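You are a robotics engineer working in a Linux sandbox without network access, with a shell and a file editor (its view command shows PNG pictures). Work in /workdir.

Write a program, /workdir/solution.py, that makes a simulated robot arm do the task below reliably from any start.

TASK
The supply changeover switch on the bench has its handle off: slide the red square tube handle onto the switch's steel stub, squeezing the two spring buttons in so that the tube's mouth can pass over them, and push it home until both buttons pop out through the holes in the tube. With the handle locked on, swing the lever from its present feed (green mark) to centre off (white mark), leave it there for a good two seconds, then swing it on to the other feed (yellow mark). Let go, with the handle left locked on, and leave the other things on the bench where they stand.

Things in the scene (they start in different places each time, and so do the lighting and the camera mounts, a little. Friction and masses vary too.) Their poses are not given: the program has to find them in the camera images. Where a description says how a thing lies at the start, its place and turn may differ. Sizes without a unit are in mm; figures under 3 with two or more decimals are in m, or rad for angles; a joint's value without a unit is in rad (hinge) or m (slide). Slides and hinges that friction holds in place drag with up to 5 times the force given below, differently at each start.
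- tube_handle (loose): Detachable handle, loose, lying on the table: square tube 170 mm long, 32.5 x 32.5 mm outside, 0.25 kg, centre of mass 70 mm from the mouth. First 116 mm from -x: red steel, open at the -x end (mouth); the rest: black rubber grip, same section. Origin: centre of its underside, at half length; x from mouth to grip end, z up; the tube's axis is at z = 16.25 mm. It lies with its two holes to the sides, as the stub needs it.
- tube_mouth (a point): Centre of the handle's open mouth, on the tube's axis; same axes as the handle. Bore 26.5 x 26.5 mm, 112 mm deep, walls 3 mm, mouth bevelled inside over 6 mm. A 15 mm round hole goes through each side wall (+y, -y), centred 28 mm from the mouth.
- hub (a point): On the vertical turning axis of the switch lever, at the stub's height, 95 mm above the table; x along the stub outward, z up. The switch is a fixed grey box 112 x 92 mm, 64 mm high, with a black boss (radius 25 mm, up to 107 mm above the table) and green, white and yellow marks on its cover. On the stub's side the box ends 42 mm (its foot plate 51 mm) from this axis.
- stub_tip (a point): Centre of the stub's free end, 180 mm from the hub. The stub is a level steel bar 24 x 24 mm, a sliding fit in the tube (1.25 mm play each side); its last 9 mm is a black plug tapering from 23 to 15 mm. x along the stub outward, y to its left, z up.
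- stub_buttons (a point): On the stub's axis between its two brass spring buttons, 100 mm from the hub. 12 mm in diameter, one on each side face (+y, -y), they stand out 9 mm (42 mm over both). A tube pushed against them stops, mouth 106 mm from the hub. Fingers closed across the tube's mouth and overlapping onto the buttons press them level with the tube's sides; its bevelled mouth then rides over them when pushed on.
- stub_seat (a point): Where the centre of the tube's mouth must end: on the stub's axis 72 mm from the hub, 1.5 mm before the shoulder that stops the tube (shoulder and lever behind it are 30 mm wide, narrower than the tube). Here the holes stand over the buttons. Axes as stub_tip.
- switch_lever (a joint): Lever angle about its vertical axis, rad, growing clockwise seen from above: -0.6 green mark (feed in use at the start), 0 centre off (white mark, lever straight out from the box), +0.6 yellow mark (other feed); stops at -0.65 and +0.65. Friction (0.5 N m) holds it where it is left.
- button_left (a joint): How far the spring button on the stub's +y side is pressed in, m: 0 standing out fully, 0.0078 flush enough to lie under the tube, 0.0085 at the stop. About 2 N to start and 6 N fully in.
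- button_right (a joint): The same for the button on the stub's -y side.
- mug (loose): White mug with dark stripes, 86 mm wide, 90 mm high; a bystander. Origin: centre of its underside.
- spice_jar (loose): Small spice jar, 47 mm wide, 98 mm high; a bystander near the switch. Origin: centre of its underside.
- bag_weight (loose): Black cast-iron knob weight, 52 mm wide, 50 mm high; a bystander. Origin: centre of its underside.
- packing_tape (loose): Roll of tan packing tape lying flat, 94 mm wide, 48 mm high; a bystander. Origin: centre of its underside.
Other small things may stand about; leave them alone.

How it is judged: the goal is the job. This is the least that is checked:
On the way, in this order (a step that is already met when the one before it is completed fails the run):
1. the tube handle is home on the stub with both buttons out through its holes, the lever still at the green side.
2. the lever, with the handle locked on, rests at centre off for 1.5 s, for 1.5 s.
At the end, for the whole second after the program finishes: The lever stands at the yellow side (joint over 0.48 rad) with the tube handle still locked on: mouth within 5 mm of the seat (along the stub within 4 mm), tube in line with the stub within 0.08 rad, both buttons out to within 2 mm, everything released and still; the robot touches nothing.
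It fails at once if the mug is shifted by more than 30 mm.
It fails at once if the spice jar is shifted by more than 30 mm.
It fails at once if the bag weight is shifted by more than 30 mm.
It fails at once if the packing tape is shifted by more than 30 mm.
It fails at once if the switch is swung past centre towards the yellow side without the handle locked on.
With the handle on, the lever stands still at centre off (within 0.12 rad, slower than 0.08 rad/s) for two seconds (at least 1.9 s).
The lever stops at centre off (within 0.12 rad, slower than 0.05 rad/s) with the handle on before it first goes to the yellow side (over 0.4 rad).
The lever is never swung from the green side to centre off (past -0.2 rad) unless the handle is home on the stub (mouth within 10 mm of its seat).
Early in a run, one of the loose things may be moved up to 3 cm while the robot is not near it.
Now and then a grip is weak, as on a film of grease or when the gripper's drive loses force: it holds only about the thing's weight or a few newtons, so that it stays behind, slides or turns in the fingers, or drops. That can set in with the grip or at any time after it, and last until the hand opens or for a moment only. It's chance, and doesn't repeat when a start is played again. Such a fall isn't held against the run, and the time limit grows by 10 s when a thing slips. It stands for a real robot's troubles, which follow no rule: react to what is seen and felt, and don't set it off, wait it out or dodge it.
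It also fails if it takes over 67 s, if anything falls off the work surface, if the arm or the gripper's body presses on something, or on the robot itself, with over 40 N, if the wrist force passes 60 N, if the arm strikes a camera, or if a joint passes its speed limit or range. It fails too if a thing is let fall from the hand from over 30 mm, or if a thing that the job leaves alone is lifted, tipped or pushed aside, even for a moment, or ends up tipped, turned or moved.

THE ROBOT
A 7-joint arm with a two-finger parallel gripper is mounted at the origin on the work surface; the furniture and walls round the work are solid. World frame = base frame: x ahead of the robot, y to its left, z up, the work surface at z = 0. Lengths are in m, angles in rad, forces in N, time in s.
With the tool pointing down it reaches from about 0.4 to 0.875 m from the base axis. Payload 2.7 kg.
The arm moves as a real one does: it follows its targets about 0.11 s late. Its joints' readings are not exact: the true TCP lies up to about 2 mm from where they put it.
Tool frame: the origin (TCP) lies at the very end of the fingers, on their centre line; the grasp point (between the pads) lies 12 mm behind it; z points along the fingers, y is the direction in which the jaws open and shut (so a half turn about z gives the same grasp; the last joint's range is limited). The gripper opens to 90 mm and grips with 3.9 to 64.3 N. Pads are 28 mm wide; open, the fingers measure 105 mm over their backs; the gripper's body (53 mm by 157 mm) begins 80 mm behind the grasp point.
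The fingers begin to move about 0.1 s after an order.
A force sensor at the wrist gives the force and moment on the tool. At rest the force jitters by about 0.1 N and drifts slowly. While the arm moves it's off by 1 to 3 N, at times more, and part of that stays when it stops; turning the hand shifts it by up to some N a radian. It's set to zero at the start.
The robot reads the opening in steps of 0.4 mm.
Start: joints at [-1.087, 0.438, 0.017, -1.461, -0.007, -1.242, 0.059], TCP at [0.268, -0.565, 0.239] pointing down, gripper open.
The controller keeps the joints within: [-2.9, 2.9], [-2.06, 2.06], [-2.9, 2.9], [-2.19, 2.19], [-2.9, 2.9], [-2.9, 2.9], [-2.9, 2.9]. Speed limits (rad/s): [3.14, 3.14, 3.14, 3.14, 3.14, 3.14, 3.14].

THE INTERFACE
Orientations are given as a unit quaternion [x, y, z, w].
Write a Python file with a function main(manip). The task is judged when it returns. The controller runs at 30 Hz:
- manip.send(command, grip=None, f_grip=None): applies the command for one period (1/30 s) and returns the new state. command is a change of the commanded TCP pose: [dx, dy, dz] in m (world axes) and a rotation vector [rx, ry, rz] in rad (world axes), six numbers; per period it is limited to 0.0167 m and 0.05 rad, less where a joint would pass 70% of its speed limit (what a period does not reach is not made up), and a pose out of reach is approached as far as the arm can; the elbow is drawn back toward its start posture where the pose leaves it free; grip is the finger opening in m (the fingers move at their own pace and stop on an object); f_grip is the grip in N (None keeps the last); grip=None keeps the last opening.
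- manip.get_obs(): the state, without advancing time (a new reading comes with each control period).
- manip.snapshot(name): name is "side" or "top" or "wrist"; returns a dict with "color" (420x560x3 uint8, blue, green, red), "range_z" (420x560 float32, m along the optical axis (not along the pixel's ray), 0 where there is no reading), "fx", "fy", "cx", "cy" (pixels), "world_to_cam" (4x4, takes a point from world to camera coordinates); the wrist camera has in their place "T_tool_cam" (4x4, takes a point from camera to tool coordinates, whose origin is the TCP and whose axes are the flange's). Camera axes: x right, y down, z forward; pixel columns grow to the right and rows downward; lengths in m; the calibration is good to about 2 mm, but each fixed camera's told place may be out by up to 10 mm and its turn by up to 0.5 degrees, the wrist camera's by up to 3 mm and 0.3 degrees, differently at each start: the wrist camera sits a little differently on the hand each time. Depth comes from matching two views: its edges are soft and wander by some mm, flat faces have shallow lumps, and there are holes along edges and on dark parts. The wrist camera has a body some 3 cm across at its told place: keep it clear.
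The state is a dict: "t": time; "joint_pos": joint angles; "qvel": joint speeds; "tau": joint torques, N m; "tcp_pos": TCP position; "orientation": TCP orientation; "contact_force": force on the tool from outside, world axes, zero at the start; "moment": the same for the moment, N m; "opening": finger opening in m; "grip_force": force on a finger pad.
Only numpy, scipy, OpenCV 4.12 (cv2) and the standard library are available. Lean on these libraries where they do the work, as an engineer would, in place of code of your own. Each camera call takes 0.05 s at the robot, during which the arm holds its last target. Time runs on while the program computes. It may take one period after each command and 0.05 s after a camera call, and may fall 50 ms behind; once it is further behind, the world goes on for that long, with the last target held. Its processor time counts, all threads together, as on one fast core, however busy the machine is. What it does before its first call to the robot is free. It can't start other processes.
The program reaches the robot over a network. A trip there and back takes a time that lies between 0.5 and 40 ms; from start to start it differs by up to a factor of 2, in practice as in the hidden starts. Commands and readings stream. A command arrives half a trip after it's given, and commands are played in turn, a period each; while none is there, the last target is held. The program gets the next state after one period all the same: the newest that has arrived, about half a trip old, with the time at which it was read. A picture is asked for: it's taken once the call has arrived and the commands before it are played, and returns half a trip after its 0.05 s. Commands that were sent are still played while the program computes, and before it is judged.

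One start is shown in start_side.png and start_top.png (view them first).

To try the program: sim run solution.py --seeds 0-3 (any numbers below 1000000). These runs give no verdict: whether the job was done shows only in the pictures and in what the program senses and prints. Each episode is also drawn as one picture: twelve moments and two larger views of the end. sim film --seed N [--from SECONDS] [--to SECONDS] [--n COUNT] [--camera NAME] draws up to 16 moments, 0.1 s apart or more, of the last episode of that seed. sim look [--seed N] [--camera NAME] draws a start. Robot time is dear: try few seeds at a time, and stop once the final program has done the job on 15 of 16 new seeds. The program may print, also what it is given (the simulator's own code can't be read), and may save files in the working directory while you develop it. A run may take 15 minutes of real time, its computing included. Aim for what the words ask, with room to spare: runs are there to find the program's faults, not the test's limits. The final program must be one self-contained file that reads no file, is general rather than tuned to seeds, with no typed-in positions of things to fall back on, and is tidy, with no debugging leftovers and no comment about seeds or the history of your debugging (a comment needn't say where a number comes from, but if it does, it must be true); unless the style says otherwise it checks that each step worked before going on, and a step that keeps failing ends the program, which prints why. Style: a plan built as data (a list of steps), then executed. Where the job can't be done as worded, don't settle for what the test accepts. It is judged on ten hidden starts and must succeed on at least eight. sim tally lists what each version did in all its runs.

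View /workdir/start_side.png

View /workdir/start_top.png

```bash
cd /workdir; ls -la; sim --help; sim run --help; sim look --help; sim film --help; nproc; python3 -V
```

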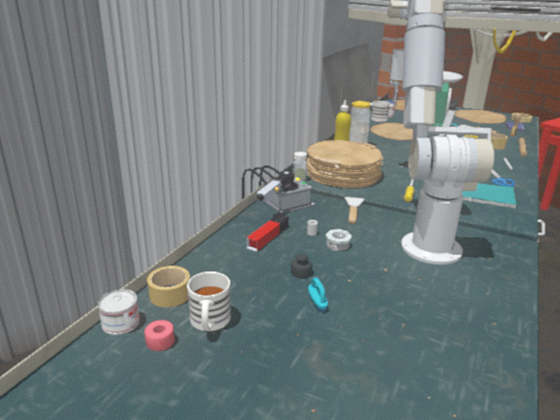

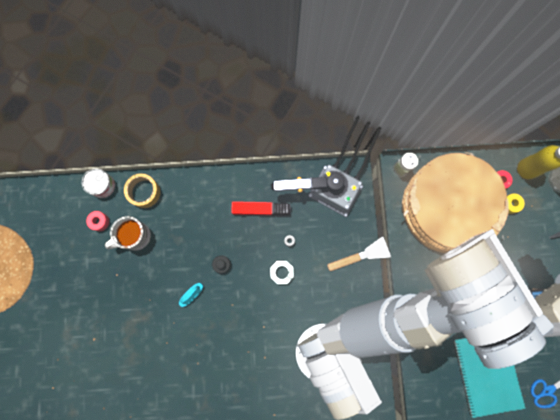

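```text
total 696
drwxr-xr-x  3 agent agent   4096 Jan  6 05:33 .
drwxr-xr-x 23 root  root    4096 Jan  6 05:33 ..
drwxr-xr-x  2 agent agent   4096 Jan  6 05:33 pics
-rw-r--r--  1 agent agent 382949 Jan  1  1970 start_side.png
-rw-r--r--  1 agent agent 315253 Jan  1  1970 start_top.png
usage: sim [-h] {run,look,film,tally} ...

positional arguments:
  {run,look,film,tally}

options:
  -h, --help            show this help message and exit
usage: sim run [-h] [--seeds SEEDS] [--film] program

positional arguments:
  program

options:
  -h, --help     show this help message and exit
  --seeds SEEDS
  --film
usage: sim look [-h] [--seed SEED] [--camera CAMERA]

options:
  -h, --help       show this help message and exit
  --seed SEED
  --camera CAMERA
usage: sim film [-h] [--seed SEED] [--from START] [--to STOP] [--n N]
                [--camera CAMERA]

options:
  -h, --help       show this help message and exit
  --seed SEED
  --from START
  --to STOP
  --n N
  --camera CAMERA
4
Python 3.13.15
```

```bash
cd /workdir; for s in 0 1 2 3 4 5 6 7; do sim look --seed $s --camera top; done; sim look --seed 0 --camera wrist; sim look --seed 0; ls pics; sim tally
```

```text
picture: /workdir/pics/look_1.png
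picture: /workdir/pics/look_2.png
picture: /workdir/pics/look_3.png
picture: /workdir/pics/look_4.png
picture: /workdir/pics/look_5.png
picture: /workdir/pics/look_6.png
picture: /workdir/pics/look_7.png
picture: /workdir/pics/look_8.png
picture: /workdir/pics/look_9.png
picture: /workdir/pics/look_10.png
look_1.png
look_10.png
look_2.png
look_3.png
look_4.png
look_5.png
look_6.png
look_7.png
look_8.png
look_9.png
no runs yet
```

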